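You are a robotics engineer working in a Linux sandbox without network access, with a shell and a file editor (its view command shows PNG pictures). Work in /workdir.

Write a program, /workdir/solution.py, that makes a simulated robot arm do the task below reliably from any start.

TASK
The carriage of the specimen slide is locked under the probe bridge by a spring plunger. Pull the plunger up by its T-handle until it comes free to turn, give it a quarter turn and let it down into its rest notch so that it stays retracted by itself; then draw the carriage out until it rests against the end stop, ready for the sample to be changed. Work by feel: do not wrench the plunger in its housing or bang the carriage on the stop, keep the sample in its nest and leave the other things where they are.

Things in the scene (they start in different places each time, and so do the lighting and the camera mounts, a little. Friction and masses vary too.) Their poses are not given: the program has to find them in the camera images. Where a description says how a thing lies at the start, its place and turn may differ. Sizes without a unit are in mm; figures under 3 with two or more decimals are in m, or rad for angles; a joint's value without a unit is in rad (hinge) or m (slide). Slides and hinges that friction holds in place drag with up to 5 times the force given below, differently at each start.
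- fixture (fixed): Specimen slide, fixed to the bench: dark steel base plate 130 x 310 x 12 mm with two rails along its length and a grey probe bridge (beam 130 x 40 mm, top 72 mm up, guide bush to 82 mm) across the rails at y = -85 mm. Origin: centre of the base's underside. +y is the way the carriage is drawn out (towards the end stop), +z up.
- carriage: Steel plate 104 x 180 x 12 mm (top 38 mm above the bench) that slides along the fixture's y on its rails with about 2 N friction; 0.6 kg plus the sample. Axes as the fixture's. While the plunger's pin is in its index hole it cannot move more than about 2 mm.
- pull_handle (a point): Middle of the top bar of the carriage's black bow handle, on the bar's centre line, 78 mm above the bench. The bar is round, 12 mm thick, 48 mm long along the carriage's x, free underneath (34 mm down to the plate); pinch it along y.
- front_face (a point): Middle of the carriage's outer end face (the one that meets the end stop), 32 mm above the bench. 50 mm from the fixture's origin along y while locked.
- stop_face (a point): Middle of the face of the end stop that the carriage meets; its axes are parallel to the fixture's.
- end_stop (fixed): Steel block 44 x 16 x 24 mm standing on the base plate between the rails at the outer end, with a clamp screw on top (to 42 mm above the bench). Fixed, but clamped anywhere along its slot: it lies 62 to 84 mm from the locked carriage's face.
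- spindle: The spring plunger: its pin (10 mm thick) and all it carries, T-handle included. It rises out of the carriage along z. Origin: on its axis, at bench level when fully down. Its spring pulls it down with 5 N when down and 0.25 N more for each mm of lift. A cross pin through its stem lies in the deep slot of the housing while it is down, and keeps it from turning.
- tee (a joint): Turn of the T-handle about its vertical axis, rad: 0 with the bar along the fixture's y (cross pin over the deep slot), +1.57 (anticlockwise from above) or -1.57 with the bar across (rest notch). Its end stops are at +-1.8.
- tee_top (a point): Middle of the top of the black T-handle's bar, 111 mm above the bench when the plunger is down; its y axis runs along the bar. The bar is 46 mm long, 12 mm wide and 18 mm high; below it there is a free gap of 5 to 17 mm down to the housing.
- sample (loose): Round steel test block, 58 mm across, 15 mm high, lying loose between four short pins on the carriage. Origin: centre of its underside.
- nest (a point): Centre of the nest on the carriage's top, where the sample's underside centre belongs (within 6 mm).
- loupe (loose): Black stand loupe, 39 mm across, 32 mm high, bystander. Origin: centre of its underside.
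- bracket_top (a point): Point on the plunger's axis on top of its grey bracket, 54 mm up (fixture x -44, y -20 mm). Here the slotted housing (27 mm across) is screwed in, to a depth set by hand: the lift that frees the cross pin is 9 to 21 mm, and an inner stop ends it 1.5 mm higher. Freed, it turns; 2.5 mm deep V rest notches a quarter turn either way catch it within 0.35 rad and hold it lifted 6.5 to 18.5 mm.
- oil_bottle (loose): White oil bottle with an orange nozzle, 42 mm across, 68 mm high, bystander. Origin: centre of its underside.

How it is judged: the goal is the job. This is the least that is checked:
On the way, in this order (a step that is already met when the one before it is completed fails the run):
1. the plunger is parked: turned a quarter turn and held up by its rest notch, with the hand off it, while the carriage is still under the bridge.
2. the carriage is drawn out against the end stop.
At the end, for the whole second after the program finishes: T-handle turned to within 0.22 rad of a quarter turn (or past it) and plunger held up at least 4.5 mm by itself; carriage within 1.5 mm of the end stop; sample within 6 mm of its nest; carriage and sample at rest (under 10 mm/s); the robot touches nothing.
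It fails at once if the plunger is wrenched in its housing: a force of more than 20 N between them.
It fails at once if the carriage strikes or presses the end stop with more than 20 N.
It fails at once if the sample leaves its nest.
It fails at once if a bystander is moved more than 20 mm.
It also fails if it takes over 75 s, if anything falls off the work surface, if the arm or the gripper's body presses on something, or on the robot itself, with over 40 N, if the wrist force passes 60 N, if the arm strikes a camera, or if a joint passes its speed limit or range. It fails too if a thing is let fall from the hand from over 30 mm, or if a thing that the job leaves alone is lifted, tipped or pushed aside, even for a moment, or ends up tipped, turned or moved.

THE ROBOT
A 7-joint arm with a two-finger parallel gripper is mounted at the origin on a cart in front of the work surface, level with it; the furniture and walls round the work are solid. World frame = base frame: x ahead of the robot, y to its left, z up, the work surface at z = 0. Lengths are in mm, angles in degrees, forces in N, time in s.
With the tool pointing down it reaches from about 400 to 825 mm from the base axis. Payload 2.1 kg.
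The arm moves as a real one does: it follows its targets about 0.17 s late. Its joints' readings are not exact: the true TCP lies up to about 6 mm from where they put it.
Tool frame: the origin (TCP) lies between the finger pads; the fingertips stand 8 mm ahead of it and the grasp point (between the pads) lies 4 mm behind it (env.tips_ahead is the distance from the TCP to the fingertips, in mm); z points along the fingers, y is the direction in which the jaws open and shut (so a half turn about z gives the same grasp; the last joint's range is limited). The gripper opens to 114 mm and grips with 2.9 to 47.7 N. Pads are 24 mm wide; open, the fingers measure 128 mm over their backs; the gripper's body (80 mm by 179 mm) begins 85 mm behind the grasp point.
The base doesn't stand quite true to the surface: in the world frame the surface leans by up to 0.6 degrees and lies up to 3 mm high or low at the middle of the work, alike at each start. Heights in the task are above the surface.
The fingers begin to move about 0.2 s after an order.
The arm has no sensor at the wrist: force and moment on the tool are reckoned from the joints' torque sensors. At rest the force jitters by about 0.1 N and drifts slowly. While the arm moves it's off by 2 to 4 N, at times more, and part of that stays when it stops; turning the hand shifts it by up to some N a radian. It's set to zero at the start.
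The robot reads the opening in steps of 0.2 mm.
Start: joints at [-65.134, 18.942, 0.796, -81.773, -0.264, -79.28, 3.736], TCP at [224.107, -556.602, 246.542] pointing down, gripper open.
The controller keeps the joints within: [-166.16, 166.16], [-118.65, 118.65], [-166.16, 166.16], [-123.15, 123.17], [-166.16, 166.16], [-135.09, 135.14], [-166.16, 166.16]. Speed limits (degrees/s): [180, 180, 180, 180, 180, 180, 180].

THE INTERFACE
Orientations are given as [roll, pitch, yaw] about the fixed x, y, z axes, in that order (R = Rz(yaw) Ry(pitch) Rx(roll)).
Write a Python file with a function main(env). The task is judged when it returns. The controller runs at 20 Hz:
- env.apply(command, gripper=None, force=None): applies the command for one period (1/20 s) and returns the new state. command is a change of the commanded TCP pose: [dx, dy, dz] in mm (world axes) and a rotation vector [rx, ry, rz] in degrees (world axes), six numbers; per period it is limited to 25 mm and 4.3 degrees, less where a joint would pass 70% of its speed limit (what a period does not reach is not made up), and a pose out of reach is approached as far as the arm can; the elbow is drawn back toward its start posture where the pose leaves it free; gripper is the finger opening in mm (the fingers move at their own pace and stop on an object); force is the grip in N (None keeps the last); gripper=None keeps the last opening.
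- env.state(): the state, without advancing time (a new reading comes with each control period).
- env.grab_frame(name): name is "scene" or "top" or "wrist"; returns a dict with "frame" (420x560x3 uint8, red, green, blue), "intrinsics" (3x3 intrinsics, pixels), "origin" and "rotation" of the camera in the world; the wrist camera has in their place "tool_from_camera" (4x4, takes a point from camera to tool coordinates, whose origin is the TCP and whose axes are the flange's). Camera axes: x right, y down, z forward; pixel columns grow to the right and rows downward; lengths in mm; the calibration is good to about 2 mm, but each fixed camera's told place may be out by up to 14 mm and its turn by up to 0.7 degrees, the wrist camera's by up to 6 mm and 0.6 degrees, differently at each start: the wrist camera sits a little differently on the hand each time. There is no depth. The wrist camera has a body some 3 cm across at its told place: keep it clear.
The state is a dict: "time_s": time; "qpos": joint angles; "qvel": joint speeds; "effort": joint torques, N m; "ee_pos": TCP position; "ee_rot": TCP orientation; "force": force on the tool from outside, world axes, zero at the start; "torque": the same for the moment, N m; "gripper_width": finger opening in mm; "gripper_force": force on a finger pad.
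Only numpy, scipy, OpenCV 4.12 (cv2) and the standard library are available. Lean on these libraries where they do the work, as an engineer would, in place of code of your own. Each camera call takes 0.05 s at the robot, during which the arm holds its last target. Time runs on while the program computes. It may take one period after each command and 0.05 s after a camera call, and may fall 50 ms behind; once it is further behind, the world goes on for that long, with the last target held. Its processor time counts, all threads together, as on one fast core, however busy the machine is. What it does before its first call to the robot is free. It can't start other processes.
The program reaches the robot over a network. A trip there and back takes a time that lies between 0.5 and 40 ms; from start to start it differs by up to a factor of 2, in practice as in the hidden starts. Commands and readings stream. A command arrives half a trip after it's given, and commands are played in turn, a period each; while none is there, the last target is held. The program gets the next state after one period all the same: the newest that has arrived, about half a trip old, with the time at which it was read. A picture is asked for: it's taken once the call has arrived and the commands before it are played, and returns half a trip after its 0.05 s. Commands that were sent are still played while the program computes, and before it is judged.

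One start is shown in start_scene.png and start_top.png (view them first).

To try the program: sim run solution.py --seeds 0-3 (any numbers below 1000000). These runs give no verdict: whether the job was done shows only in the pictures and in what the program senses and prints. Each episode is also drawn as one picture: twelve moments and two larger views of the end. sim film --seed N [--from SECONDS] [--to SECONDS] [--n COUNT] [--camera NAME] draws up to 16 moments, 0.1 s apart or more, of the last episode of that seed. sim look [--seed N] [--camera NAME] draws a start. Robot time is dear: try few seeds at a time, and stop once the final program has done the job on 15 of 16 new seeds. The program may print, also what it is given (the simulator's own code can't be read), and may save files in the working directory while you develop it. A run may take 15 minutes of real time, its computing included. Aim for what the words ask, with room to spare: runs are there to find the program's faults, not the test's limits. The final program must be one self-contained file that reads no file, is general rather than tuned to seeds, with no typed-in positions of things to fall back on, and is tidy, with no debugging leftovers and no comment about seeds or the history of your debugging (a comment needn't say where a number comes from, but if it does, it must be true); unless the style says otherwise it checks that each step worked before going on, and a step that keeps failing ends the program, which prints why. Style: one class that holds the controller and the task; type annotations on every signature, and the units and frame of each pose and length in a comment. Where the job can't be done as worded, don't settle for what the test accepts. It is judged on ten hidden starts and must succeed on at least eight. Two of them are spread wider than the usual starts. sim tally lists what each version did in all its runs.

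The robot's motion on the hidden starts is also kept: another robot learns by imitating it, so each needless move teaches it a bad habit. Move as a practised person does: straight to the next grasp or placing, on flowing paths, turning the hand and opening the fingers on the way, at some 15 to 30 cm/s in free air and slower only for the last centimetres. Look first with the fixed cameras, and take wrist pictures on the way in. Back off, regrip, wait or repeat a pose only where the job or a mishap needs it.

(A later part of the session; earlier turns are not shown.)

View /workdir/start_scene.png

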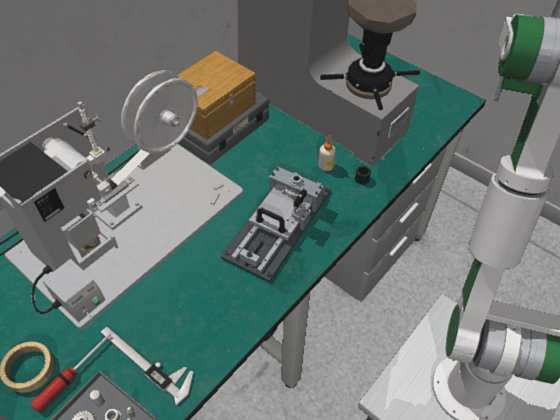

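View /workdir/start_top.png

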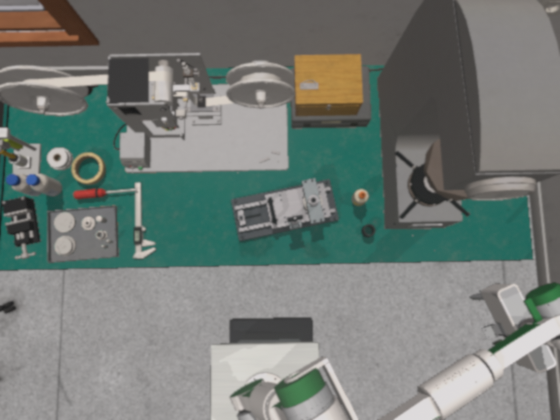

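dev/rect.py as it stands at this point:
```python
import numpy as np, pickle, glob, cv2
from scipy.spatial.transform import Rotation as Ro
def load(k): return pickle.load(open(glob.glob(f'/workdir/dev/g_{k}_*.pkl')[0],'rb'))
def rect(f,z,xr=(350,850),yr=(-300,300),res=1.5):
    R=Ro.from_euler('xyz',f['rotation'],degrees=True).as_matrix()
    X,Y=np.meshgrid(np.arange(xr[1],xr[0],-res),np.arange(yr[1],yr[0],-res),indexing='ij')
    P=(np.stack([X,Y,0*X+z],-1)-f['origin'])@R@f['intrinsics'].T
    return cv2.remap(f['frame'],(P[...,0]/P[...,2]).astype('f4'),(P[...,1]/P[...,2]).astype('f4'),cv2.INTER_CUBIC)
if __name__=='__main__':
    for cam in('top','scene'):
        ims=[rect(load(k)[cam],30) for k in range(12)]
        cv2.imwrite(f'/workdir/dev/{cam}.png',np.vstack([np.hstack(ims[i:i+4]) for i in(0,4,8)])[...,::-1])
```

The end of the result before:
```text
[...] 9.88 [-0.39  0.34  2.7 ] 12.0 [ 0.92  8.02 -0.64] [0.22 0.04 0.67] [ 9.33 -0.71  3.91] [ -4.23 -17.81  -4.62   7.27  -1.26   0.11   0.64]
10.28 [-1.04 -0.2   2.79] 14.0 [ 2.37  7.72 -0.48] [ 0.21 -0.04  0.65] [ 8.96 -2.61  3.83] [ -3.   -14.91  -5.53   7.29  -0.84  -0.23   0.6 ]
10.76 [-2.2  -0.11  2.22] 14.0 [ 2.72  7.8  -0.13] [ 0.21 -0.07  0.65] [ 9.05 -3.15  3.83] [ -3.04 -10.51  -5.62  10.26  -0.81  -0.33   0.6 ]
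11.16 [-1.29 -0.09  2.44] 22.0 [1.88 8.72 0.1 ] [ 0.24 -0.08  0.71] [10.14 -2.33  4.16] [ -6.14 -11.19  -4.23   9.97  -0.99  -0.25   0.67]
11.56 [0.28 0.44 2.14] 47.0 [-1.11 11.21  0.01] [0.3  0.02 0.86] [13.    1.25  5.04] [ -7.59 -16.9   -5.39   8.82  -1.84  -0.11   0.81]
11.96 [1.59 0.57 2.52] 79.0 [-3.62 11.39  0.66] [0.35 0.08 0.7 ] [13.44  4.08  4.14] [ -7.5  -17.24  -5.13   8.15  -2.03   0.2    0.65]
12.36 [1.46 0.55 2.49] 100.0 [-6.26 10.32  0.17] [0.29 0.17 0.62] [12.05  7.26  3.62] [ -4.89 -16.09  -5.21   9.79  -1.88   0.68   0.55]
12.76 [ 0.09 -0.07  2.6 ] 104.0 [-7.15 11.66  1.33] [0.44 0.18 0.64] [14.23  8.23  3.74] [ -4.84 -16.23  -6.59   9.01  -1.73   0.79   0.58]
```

```bash
cd /workdir/dev; cat > v3.py <<'E'
from rect import *
ims=[load(k)['wrist']['frame'][215:400] for k in range(12)]
cv2.imwrite('w.png',np.vstack([np.hstack(ims[i:i+3]) for i in(0,3,6,9)])[...,::-1])
ims=[cv2.resize(load(k)['wrist']['frame'][225:385,40:480],None,fx=4,fy=4,interpolation=cv2.INTER_CUBIC) for k in (0,1)]
cv2.imwrite('w2.png',np.vstack(ims)[...,::-1])
E
python3 v3.py
```

View /workdir/dev/w.png

View /workdir/dev/w2.png

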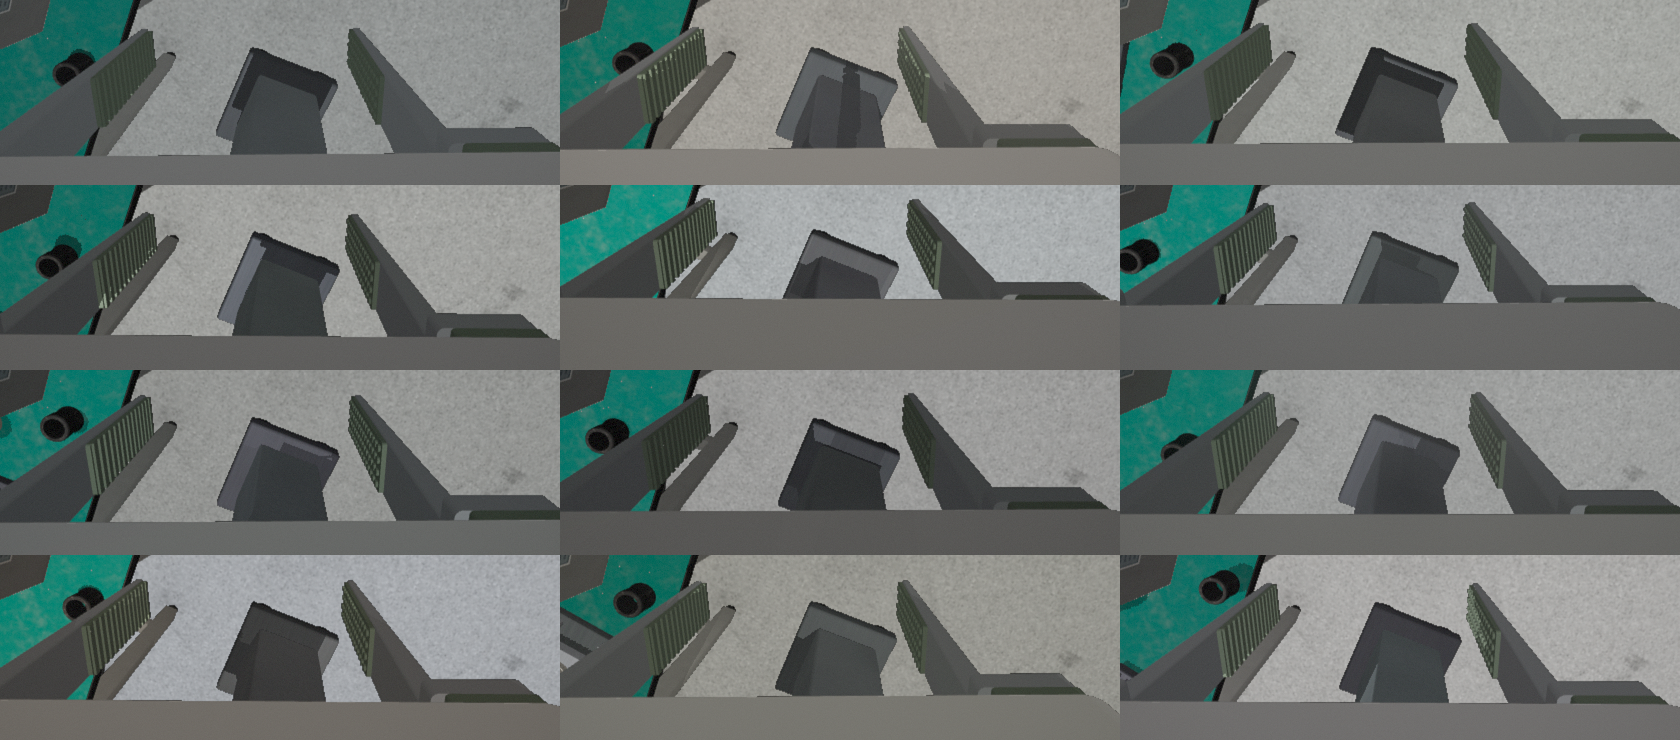

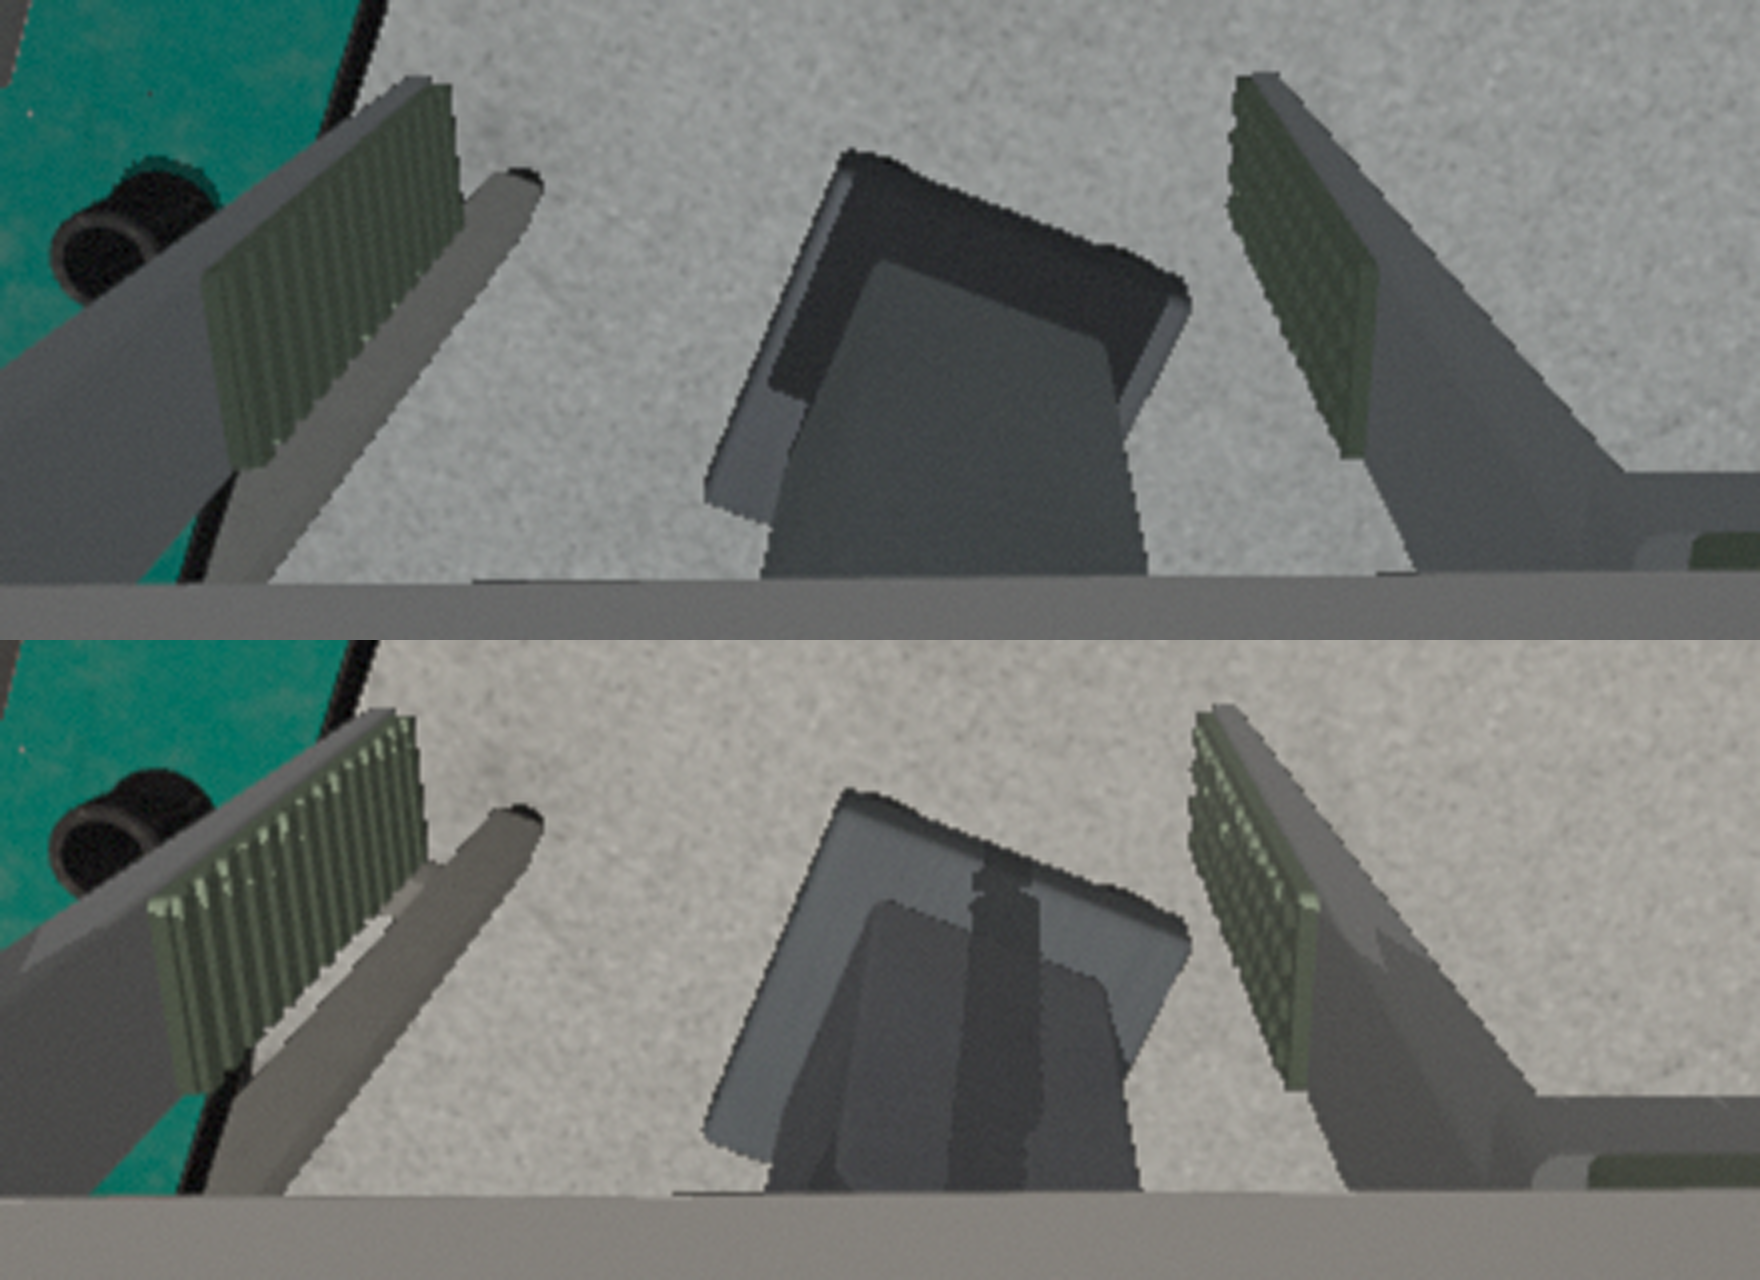

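```bash
cd /workdir/dev; cat > ba.py <<'E'
import pickle,cv2,numpy as np
from scipy.spatial.transform import Rotation as Ro
from scipy.optimize import least_squares
np.set_printoptions(precision=2,suppress=True,linewidth=200)
def T(p,R): M=np.eye(4);M[:3,:3]=R;M[:3,3]=p;return M
def X(v): return T(v[:3],Ro.from_rotvec(v[3:6],degrees=True).as_matrix())
def tool(s): return T(s['ee_pos'],Ro.from_euler('xyz',s['ee_rot'],degrees=True).as_matrix())
def proj(K,M,P,k=0):
    q=P@M[:3,:3].T+M[:3,3]; u=q[:,:2]/q[:,2:]; u=u*(1+k*(u**2).sum(1,keepdims=True)); return u*K[0,0]+K[:2,2]
L=np.array([[-44,-20,111],[0,-85,82],[59,-96,76],[59,-74,76],[-59,-96,76],[-59,-74,76],[56,-144,17],[-56,-144,17],[56,144,17],[-56,144,17],[24,-5,38],[38,-5,38]],float)
RAD=[3,7,2,2,2,2,2,2,2,2,2.7,2.7]; SG=[1]+[-1]*11
def blob(im,uv,r,sg,win):
    g=np.log(im.astype('f4').mean(2)+10)
    s=max(r/1.5,1.1); d=sg*(cv2.GaussianBlur(g,(0,0),s*.8)-cv2.GaussianBlur(g,(0,0),s*1.3))
    u,v=np.round(uv).astype(int)
    if not(win+2<u<558-win and win+2<v<365-win): return None
    w=d[v-win:v+win+1,u-win:u+win+1]; j,i=np.unravel_index(w.argmax(),w.shape); u+=i-win;v+=j-win
    if d[v,u]<0.04: return None
    f=lambda a,b,c:.5*(a-c)/(a-2*b+c)
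    return np.array([u+f(*d[v,u-1:u+2]),v+f(*d[v-1:v+2,u])])
out={}
for nm,fi,pts in(('e_538_36',3,[(772,732),(585,430),(341,389),(350,475),(838,383),(840,468),(432,218),(824,214),None,(838,1068),(556,738),(510,739)]),
              ('e_522_32',2,[(720,594),(561,337),(351,304),(360,380),(783,300),(785,376),(434,167),(780,163),(513,955),(799,955),(541,629),(500,629)])):
    d=pickle.load(open(nm+'.pkl','rb')); fr=d['fr']; K=fr[0][0]['intrinsics']; TC=fr[0][0]['tool_from_camera']
    x,y,yaw=d['c']; F0=X(np.array([x,y,0,0,0,yaw]))
    obs=[(fi,j,(np.array(p)-1)/3) for j,p in enumerate(pts) if p]
    def unpack(v): return TC@X(v[:6]),F0@X(v[6:12]),L+v[12:48].reshape(-1,3),v[48]
    LW=np.array([.01,.01]+[2]*10)[:,None]
    def res(v):
        c,F,P,k=unpack(v); r=[]
        for i,j,uv in obs: r.append((proj(K,np.linalg.inv(tool(fr[i][1])@c)@F,P[j:j+1],k)[0]-uv)/.4)
        return np.r_[np.ravel(r),v[:3]/4,v[3:6]/.4,v[9:11]/.5,v[8]/4,(v[12:48].reshape(-1,3)/LW).ravel(),v[48]/.03]
    v=np.zeros(49)
    for it,(win,fs) in enumerate([(0,[]),(6,[1,2,3]),(9,[1,2,3,4]),(6,[1,2,3,4,5]),(6,range(1,7)),(3,range(1,7)),(2,range(1,7))]):
        if win:
            c,F,P,k=unpack(v); obs=[]
            for i in fs:
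                M=np.linalg.inv(tool(fr[i][1])@c)@F
                for j,uv in enumerate(proj(K,M,P,k)):
                    b=blob(fr[i][0]['frame'],uv,RAD[j]*K[0,0]/(M[2,:3]@P[j]+M[2,3]),SG[j],win)
                    if b is not None: obs.append((i,j,b))
        v=least_squares(res,v,loss='soft_l1' ,f_scale=1.5).x
        r=res(v)[:2*len(obs)]*.4; print(len(obs),np.median(abs(r)),r.std())
    c,F,P,k=unpack(v); print(v[:12],'k',k); print(P.T); print(c[:3,3],(F@[-44,-20,111,1]))
    for i in range(1,7): print(i,np.median(r.reshape(-1,2)[[o[0]==i for o in obs]],0))
    out[nm]=(c,F,P)
pickle.dump(out,open('ba.pkl','wb'))
E
python3 ba.py
```

```text
11 0.023281913888141048 0.06078188059629506
35 0.06981917055944109 0.12329822796094699
46 0.15044451767265343 0.43465188367793434
59 0.20283961564923914 0.5472363385918252
70 0.22359731119620108 0.8607192992922236
70 0.22072789586034958 1.0428779128161347
70 0.21983405431075198 9.32444823260558
[-1.35 -0.7   0.37  0.63 -0.01  0.11 -5.18 -2.58  1.62 -0.11  0.15  0.77] k 0.0461019097541098
[[ -44.      0.     57.97   58.    -59.54  -59.49   54.47  -56.29   54.5   -55.9    26.51   40.27]
 [ -20.    -85.    -94.79  -75.01  -94.95  -75.14 -142.47 -143.08  139.17  140.35    5.56    5.44]
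 [ 111.     82.     76.48   76.97   76.96   77.52   17.9    16.31   16.28   15.33   38.41   38.55]]
[  70.74   18.26 -171.76] [484.67  29.19 112.77   1.  ]
1 [-0.43 -0.23]
2 [-0.23 -0.03]
3 [0.24 0.12]
4 [0.15 0.1 ]
5 [ 0.31 -0.02]
6 [ 0.3  -0.12]
12 0.030614917566577304 0.07036336465336443
35 0.18992701907535547 0.25711167154738057
45 0.1458186958384715 0.24693110595649606
57 0.17681106224853238 0.2635305562208288
69 0.19675755885523927 0.4348824088409774
69 0.19713440937645998 0.4348749460089108
68 0.19155665394278998 0.34475623323115223
[  4.07  -2.55  -0.51   0.06  -0.03  -0.21   6.11 -21.54   1.99   0.03   0.05   0.93] k 0.001369164416094168
[[ -44.      0.     58.8    58.83  -59.51  -59.53   55.15  -56.37   54.73  -56.58   26.15   40.1 ]
 [ -20.    -85.    -94.86  -74.92  -95.02  -75.01 -142.67 -142.46  141.78  141.72    5.24    5.29]
 [ 111.     82.     76.05   75.98   76.93   77.02   16.98   19.21   17.58   18.23   38.44   38.19]]
[  72.73   23.68 -172.17] [495.88 -18.11 113.02   1.  ]
1 [-0.03  0.38]
2 [-0.3  -0.41]
3 [0.04 0.05]
4 [0.19 0.1 ]
5 [0.15 0.15]
6 [ 0.07 -0.2 ]
```

```bash
cd /workdir/dev; sed -i 's#v\[48\]/.03#v[48]/.0001#' ba.py; python3 ba.py | grep -A4 ' k '; cat > tri.py <<'E'
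import pickle,numpy as np
from scipy.optimize import least_squares
np.set_printoptions(precision=1,suppress=True,linewidth=200)
B=pickle.load(open('ba.pkl','rb')); c0=B['e_538_36'][0]; c1=B['e_522_32'][0]
K=np.array([[319.449,0,281.503],[0,319.449,211.379],[0,0,1]])
def a(p,k=0): return np.array([(p[0]-1.5)/4+40,(p[1]-640*k-1.5)/4+225])
def b(p): return (np.array(p)-1)/3
O={'tip outer':[(c0,113.6,1,a((1278,72))),(c0,113.6,-1,a((408,76))),(c1,113.6,1,a((1236,705),1)),(c1,113.6,-1,a((372,709),1)),(c0,40,1,b((888,729))),(c0,40,-1,b((617,731)))],
'pad tip top':[(c0,113.6,1,a((1237,76))),(c0,113.6,-1,a((451,85))),(c1,113.6,1,a((1197,712),1)),(c1,113.6,-1,a((414,717),1))],
'pad tip bot':[(c0,113.6,1,a((1228,208))),(c0,113.6,-1,a((464,205))),(c1,113.6,1,a((1189,845),1)),(c1,113.6,-1,a((428,853),1))],
'pad root top outer':[(c0,113.6,1,a((1378,268))),(c0,113.6,-1,a((201,274))),(c1,113.6,1,a((1320,897),1)),(c1,113.6,-1,a((148,903),1)),(c0,40,-1,b((546,877)))],
'pad root bot outer':[(c0,113.6,1,a((1364,458))),(c0,113.6,-1,a((238,468))),(c1,113.6,1,a((1307,1090),1)),(c1,113.6,-1,a((186,1094),1))],
'pad root bot inner':[(c0,113.6,1,a((1343,458))),(c0,113.6,-1,a((266,464))),(c1,113.6,1,a((1287,1090),1)),(c1,113.6,-1,a((214,1092),1))],
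'root':[(c0,113.6,1,a((1625,471))),(c1,113.6,1,a((1537,1096),1)),(c0,40,1,b((976,1031))),(c0,40,-1,b((366,1037))),(c1,70,1,b((1060,1017))),(c1,70,-1,b((160,1023)))],
'slide end':[(c0,40,1,b((1197,1030))),(c0,40,-1,b((105,1040))),(c1,70,1,b((1290,1018)))],
}
for n,o in O.items():
    def r(P):
        out=[]
        for c,w,s,uv in o:
            q=np.linalg.inv(c)@[P[0],s*(P[1]+w/2),P[2],1]; out+=list((K@q[:3])[:2]/q[2]-uv)
        return out
    x=least_squares(r,[0,0,0]); print(n,x.x,x.fun)
E
python3 tri.py
```

```text
[-1.81 -0.73  0.81  0.55  0.1   0.18 -5.04 -2.49  2.52 -0.07  0.08  0.67] k 4.703614762444206e-06
[[ -44.     -0.     58.16   58.07  -59.43  -59.41   54.93  -56.38   55.26  -56.35   26.16   39.95]
 [ -20.    -85.    -95.01  -75.12  -94.81  -75.03 -143.21 -143.32  140.79  141.3     5.4     5.31]
 [ 111.     82.     77.52   77.79   77.75   78.06   18.67   17.2    16.48   15.42   38.87   39.05]]
[  70.65   17.8  -171.31] [484.66  29.28 113.61   1.  ]
--
[  4.05  -2.54  -0.47   0.06  -0.03  -0.21   6.11 -21.54   2.02   0.03   0.05   0.92] k 2.973281013666753e-07
[[ -44.      0.     58.8    58.83  -59.5   -59.52   55.16  -56.37   54.74  -56.59   26.13   40.08]
 [ -20.    -85.    -94.87  -74.93  -95.01  -75.01 -142.7  -142.47  141.79  141.71    5.23    5.28]
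 [ 111.     82.     76.09   76.02   76.95   77.04   17.02   19.23   17.58   18.23   38.45   38.21]]
[  72.72   23.67 -172.14] [495.87 -18.11 113.05   1.  ]
tip outer [10.4  6.5  5.9] [-0.5 -0.5 -0.3 -0.7 -0.   1.9  0.4  0.2 -0.1 -0.3 -0.8 -0.6]
pad tip top [8.9 1.2 7.7] [-0.1  0.1 -0.5 -1.4  0.1  1.6  0.5 -0.2]
pad tip bot [-11.3   0.6   6.3] [ 0.  -0.2 -0.4  1.3 -0.1  0.7  0.3 -1.8]
pad root top outer [  9.8   2.8 -52.9] [-0.2 -1.3 -0.7 -1.5 -1.   3.   0.9  0.6 -1.3 -0.8]
pad root bot outer [-14.5   4.2 -49.7] [ 0.2 -0.5 -1.  -1.7 -0.2  2.   1.   0.2]
pad root bot inner [-16.1   2.7 -47.2] [ 0.2 -0.9 -1.1 -1.1 -0.2  1.6  1.   0.4]
root [ 10.4  10.9 -86.2] [-0.2 -2.1  0.1  3.9 -0.7 -2.5 -2.  -3.5  0.2  3.7  1.5  0.8]
slide end [ 14.6  30.9 -92.7] [ 0.5 -1.6  0.  -3.2 -0.5  4.8]
```

```bash
cd /workdir/dev; sed -i 's/out\[nm\]=(c,F,P)/out[nm]=(c,F,P,obs,F0,v)/' ba.py; python3 ba.py >/dev/null; cat > joint.py <<'E'
import pickle,cv2,numpy as np
from scipy.spatial.transform import Rotation as Ro
from scipy.optimize import least_squares
from scipy.ndimage import map_coordinates
from rect import load
np.set_printoptions(precision=2,suppress=True,linewidth=200)
def T(p,R): M=np.eye(4);M[:3,:3]=R;M[:3,3]=p;return M
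def X(v): return T(v[:3],Ro.from_rotvec(v[3:6],degrees=True).as_matrix())
def tool(s): return T(s['ee_pos'],Ro.from_euler('xyz',s['ee_rot'],degrees=True).as_matrix())
def proj(M,P,f=0):
    q=P@M[:3,:3].T+M[:3,3]; return q[...,:2]/q[...,2:]*K[0,0]*(1+f)+K[:2,2]
B=pickle.load(open('ba.pkl','rb')); EP=[pickle.load(open(n+'.pkl','rb')) for n in B]; BB=list(B.values())
K=EP[0]['fr'][0][0]['intrinsics']; TC=EP[0]['fr'][0][0]['tool_from_camera']
S0=np.array([[[10.4,6.5,5],[10.6,10.5,-80]],[[10.5,2.5,7],[10.5,5.5,7]],[[7,.8,7.5],[-10,.6,6.5]],[[-11.5,.7,4],[-15.8,2.6,-45]],[[8,2.9,-52.7],[-13,4.1,-50]],[[12,13,-89],[12,28,-89]],[[40,-50,-89],[40,10,-89]]],float)
NS=[14,3,6,8,6,5,8]
def pts(S,w):
    P=[];D=[];I=[]
    for s in(1,-1):
        for i,(a,b) in enumerate(S):
            if i==6 and s<0: continue
            t=np.linspace(0,1,NS[i])[:,None]; p=a+(b-a)*t
            p=p+[0,w/2 if i<6 else 40,0]
            P.append(p*[1,s,1]);D.append(np.tile((b-a)*[1,s,1],(NS[i],1))); I+=[i*2+(s<0)]*NS[i]
    return np.vstack(P),np.vstack(D),np.array(I)
def grad(im):
    g=cv2.GaussianBlur(np.log(im.astype('f4')+20),(0,0),.8); return cv2.Sobel(g,-1,1,0)/8,cv2.Sobel(g,-1,0,1)/8
def strength(G,uv,n):
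    m=uv.reshape(-1,uv.shape[-2],2).astype('f4')
    gx,gy=[cv2.remap(g,m,None,cv2.INTER_CUBIC) for g in G]
    return np.linalg.norm(gx*n[:,0,None]+gy*n[:,1,None],axis=-1)
def normals(M,P,D):
    uv=proj(M,P); t=proj(M,P+D*.01)-uv; t/=np.linalg.norm(t,axis=1,keepdims=True); return uv,t[:,::-1]*[1,-1]
FR=[]
for k in range(12):
    d=load(k); FR.append((k,d['wrist']['frame'],d['state']['gripper_width']))
for k in(0,1):
    for f,s in EP[k]['fr'][1:]: FR.append((k,f['frame'],s['gripper_width']))
GG=[grad(f[1]) for f in FR]
cam=np.zeros((12,6))
g=np.stack(np.meshgrid(np.arange(-7,7.1,.7),np.arange(-7,7.1,.7),np.arange(-7,7.1,1.4)),-1).reshape(-1,3)
for k in range(12):
    P,D,I=pts(S0,FR[k][2]); M=np.linalg.inv(TC); uv,n=normals(M,P,D)
    q=(P@M[:3,:3].T+M[:3,3])[None]-g[:,None]; u=q[...,:2]/q[...,2:]*K[0,0]+K[:2,2]
    sc=np.minimum(strength(GG[k],u,n),.15)[:,I<10].mean(1); cam[k,:3]=g[sc.argmax()]; print(k,cam[k,:3],sc.max())
L0=(BB[0][2]+BB[1][2])/2
v=np.r_[cam.ravel(),np.zeros(42),BB[0][5][6:12],BB[1][5][6:12],np.zeros(36),0]
LW=np.array([.01,.01]+[1]*10)[:,None]
def un(v): return v[:72].reshape(12,6),S0+v[72:114].reshape(S0.shape),v[114:126].reshape(2,6),L0+v[126:162].reshape(-1,3),v[162]
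def res(v,split=False):
    cam,S,Fx,L,f=un(v); r=[];r2=[]
    for (k,im,w),(e,n,ok) in zip(FR,E):
        r.append(((proj(np.linalg.inv(TC@X(cam[k])),pts(S,w)[0],f)-e)*n).sum(1)[ok])
    for k in(0,1):
        Ms=[np.linalg.inv(tool(s)@TC@X(cam[k]))@BB[k][4]@X(Fx[k]) for _,s in EP[k]['fr']]
        r2+=[proj(Ms[i],L[j],f)-uv for i,j,uv in BB[k][3]]
    if split: return r,np.array(r2)
    return np.r_[np.concatenate(r)/.5,np.ravel(r2)/.3,(cam[:,:3]/3.5).ravel(),(cam[:,3:]/.35).ravel(),v[72:114]/3,(Fx[:,3:5]/.4).ravel(),(v[126:162].reshape(-1,3)/LW).ravel(),f/.01,(S[1:3,:,2].mean()-7.7)/.2]
for win in(5,4,3,2,2):
    cam,S,Fx,L,f=un(v); E=[]
    for (k,im,w),G in zip(FR,GG):
        P,D,I=pts(S,w); M=np.linalg.inv(TC@X(cam[k])); uv,n=normals(M,P,D); uv=proj(M,P,f)
        o=np.arange(-win,win+.01,.2); s=strength(G,uv[None]+o[:,None,None]*n,n); j=s.argmax(0)
        ok=(s.max(0)>np.where(I//2==4,.02,.04))&(j>0)&(j<len(o)-1)
        if w<100: ok&=~np.isin(I,[4,6,8])
        E.append((uv+o[j][:,None]*n,n,ok))
    v=least_squares(res,v,loss='cauchy',f_scale=1.5,max_nfev=12).x
    r,r2=res(v,True); print(win,np.median(abs(np.concatenate(r))),np.median(abs(r2)))
cam,S,Fx,L,f=un(v); print(cam,cam.mean(0),S.reshape(-1,6),Fx,L.T,f,sep='\n')
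for i in range(13): 
    x=np.concatenate([rr[I[e[2]]==i] for rr,e in zip(r[:12],E)]); print(i,len(x),np.round([np.median(x),np.median(abs(x))],2) if len(x) else '')
pickle.dump((cam,S,L,f),open('joint.pkl','wb'))
ims=[]
for (k,im,w),e in zip(FR,E):
    z=cv2.resize(im[225:385,40:480],None,fx=2,fy=2,interpolation=cv2.INTER_CUBIC)
    for p,o in zip(proj(np.linalg.inv(TC@X(cam[k])),pts(S,w)[0],f),e[2]): cv2.circle(z,tuple(np.round((p-[40,225])*2+.5).astype(int)),1,(255,0,0) if o else (0,0,255),-1)
    ims.append(z)
cv2.imwrite('w.png',np.vstack([np.hstack([ims[i],ims[j]]) for i,j in((0,1),(4,7),(13,14),(19,20))])[...,::-1])
E
time python3 joint.py
```

View /workdir/dev/w.png

```text
0 [-2.1 -3.5  1.4] 0.13045518924408797
1 [ 4.2 -2.1  0. ] 0.1244167767614606
2 [0.  0.  2.8] 0.13541257812871532
3 [-0.7 -3.5 -1.4] 0.13314053093978223
4 [-1.4  5.6 -1.4] 0.14501876592990878
5 [ 0.   2.8 -4.2] 0.14136453173927052
6 [-1.4 -0.7  4.2] 0.14275116249493516
7 [1.4 0.  0. ] 0.12765154631038625
8 [-2.1  0.   1.4] 0.13303716540091515
9 [ 2.1 -0.7  1.4] 0.13218769969155877
10 [ 3.5 -2.1 -4.2] 0.125626963501876
11 [-1.4 -3.5 -4.2] 0.1289812114037427
5 0.2977792822131865 0.24768312417543825
4 0.308023934927811 0.23168131953916316
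3 0.273186038846569 0.2276191652641728
2 0.25878739504842985 0.22424071016598646
2 0.2372673584619121 0.2242151636150993
[[-2.33 -2.33  3.82  0.3   0.21  0.26]
 [ 4.25 -1.31  3.05  0.32 -0.07  0.09]
 [-0.68  1.11  5.25  0.41  0.12 -0.13]
 [-0.5  -3.03  0.8   0.23 -0.32 -0.55]
 [-1.59  5.83  1.37  0.26 -0.1  -0.46]
 [-0.06  3.71 -1.58  0.38 -0.04  0.09]
 [-1.8   0.14  6.81  0.45 -0.06  0.02]
 [ 2.55  1.37  3.91  0.62 -0.34  0.12]
 [-2.06  0.05  4.35  0.01 -0.23 -0.18]
 [ 2.71 -0.59  3.56  0.28 -0.36 -0.48]
 [ 3.61 -1.57 -0.99  0.19  0.08  0.08]
 [-0.37 -2.58 -0.67  0.38 -0.62 -0.35]]
[ 0.31  0.07  2.47  0.32 -0.14 -0.13]
[[ 10.68   6.77   4.21   9.9   10.77 -81.05]
 [  9.5    2.81   8.36   9.29   5.73  10.03]
 [  7.04  -0.1    5.93  -9.99  -0.02   6.19]
 [-13.26   0.72   4.64 -14.05   1.18 -44.52]
 [  8.12   3.91 -47.23 -12.96   4.17 -46.69]
 [ 17.33  12.7  -93.81  17.71  27.91 -94.39]
 [ 40.68 -50.01 -88.82  38.19   9.92 -88.14]]
[[ -4.62  -2.79   0.92  -0.15  -0.02   0.51]
 [  6.13 -21.4    0.66   0.03   0.03   0.6 ]]
[[ -44.     -0.     58.3    58.29  -59.44  -59.46   54.92  -56.39   54.71  -56.76   25.95   39.86]
 [ -20.    -85.    -94.86  -74.99  -94.94  -75.09 -142.9  -143.09  141.44  141.25    5.14    5.23]
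 [ 111.     82.     77.1    77.14   77.87   78.01   18.39   18.55   17.34   17.76   39.03   38.86]]
-0.007945724072518374
0 168 [0.26 0.26]
1 155 [0.12 0.2 ]
2 11 [0.03 0.21]
3 12 [0.6 0.6]
4 72 [-0.18  0.41]
5 72 [0.01 0.19]
6 96 [-0.39  0.39]
7 85 [-0.06  0.33]
8 72 [-0.03  0.15]
9 65 [-0.04  0.07]
10 49 [-0.04  0.11]
11 0 
12 10 [-0.05  0.59]

real	1m9.233s
user	1m26.176s
sys	0m0.335s
```

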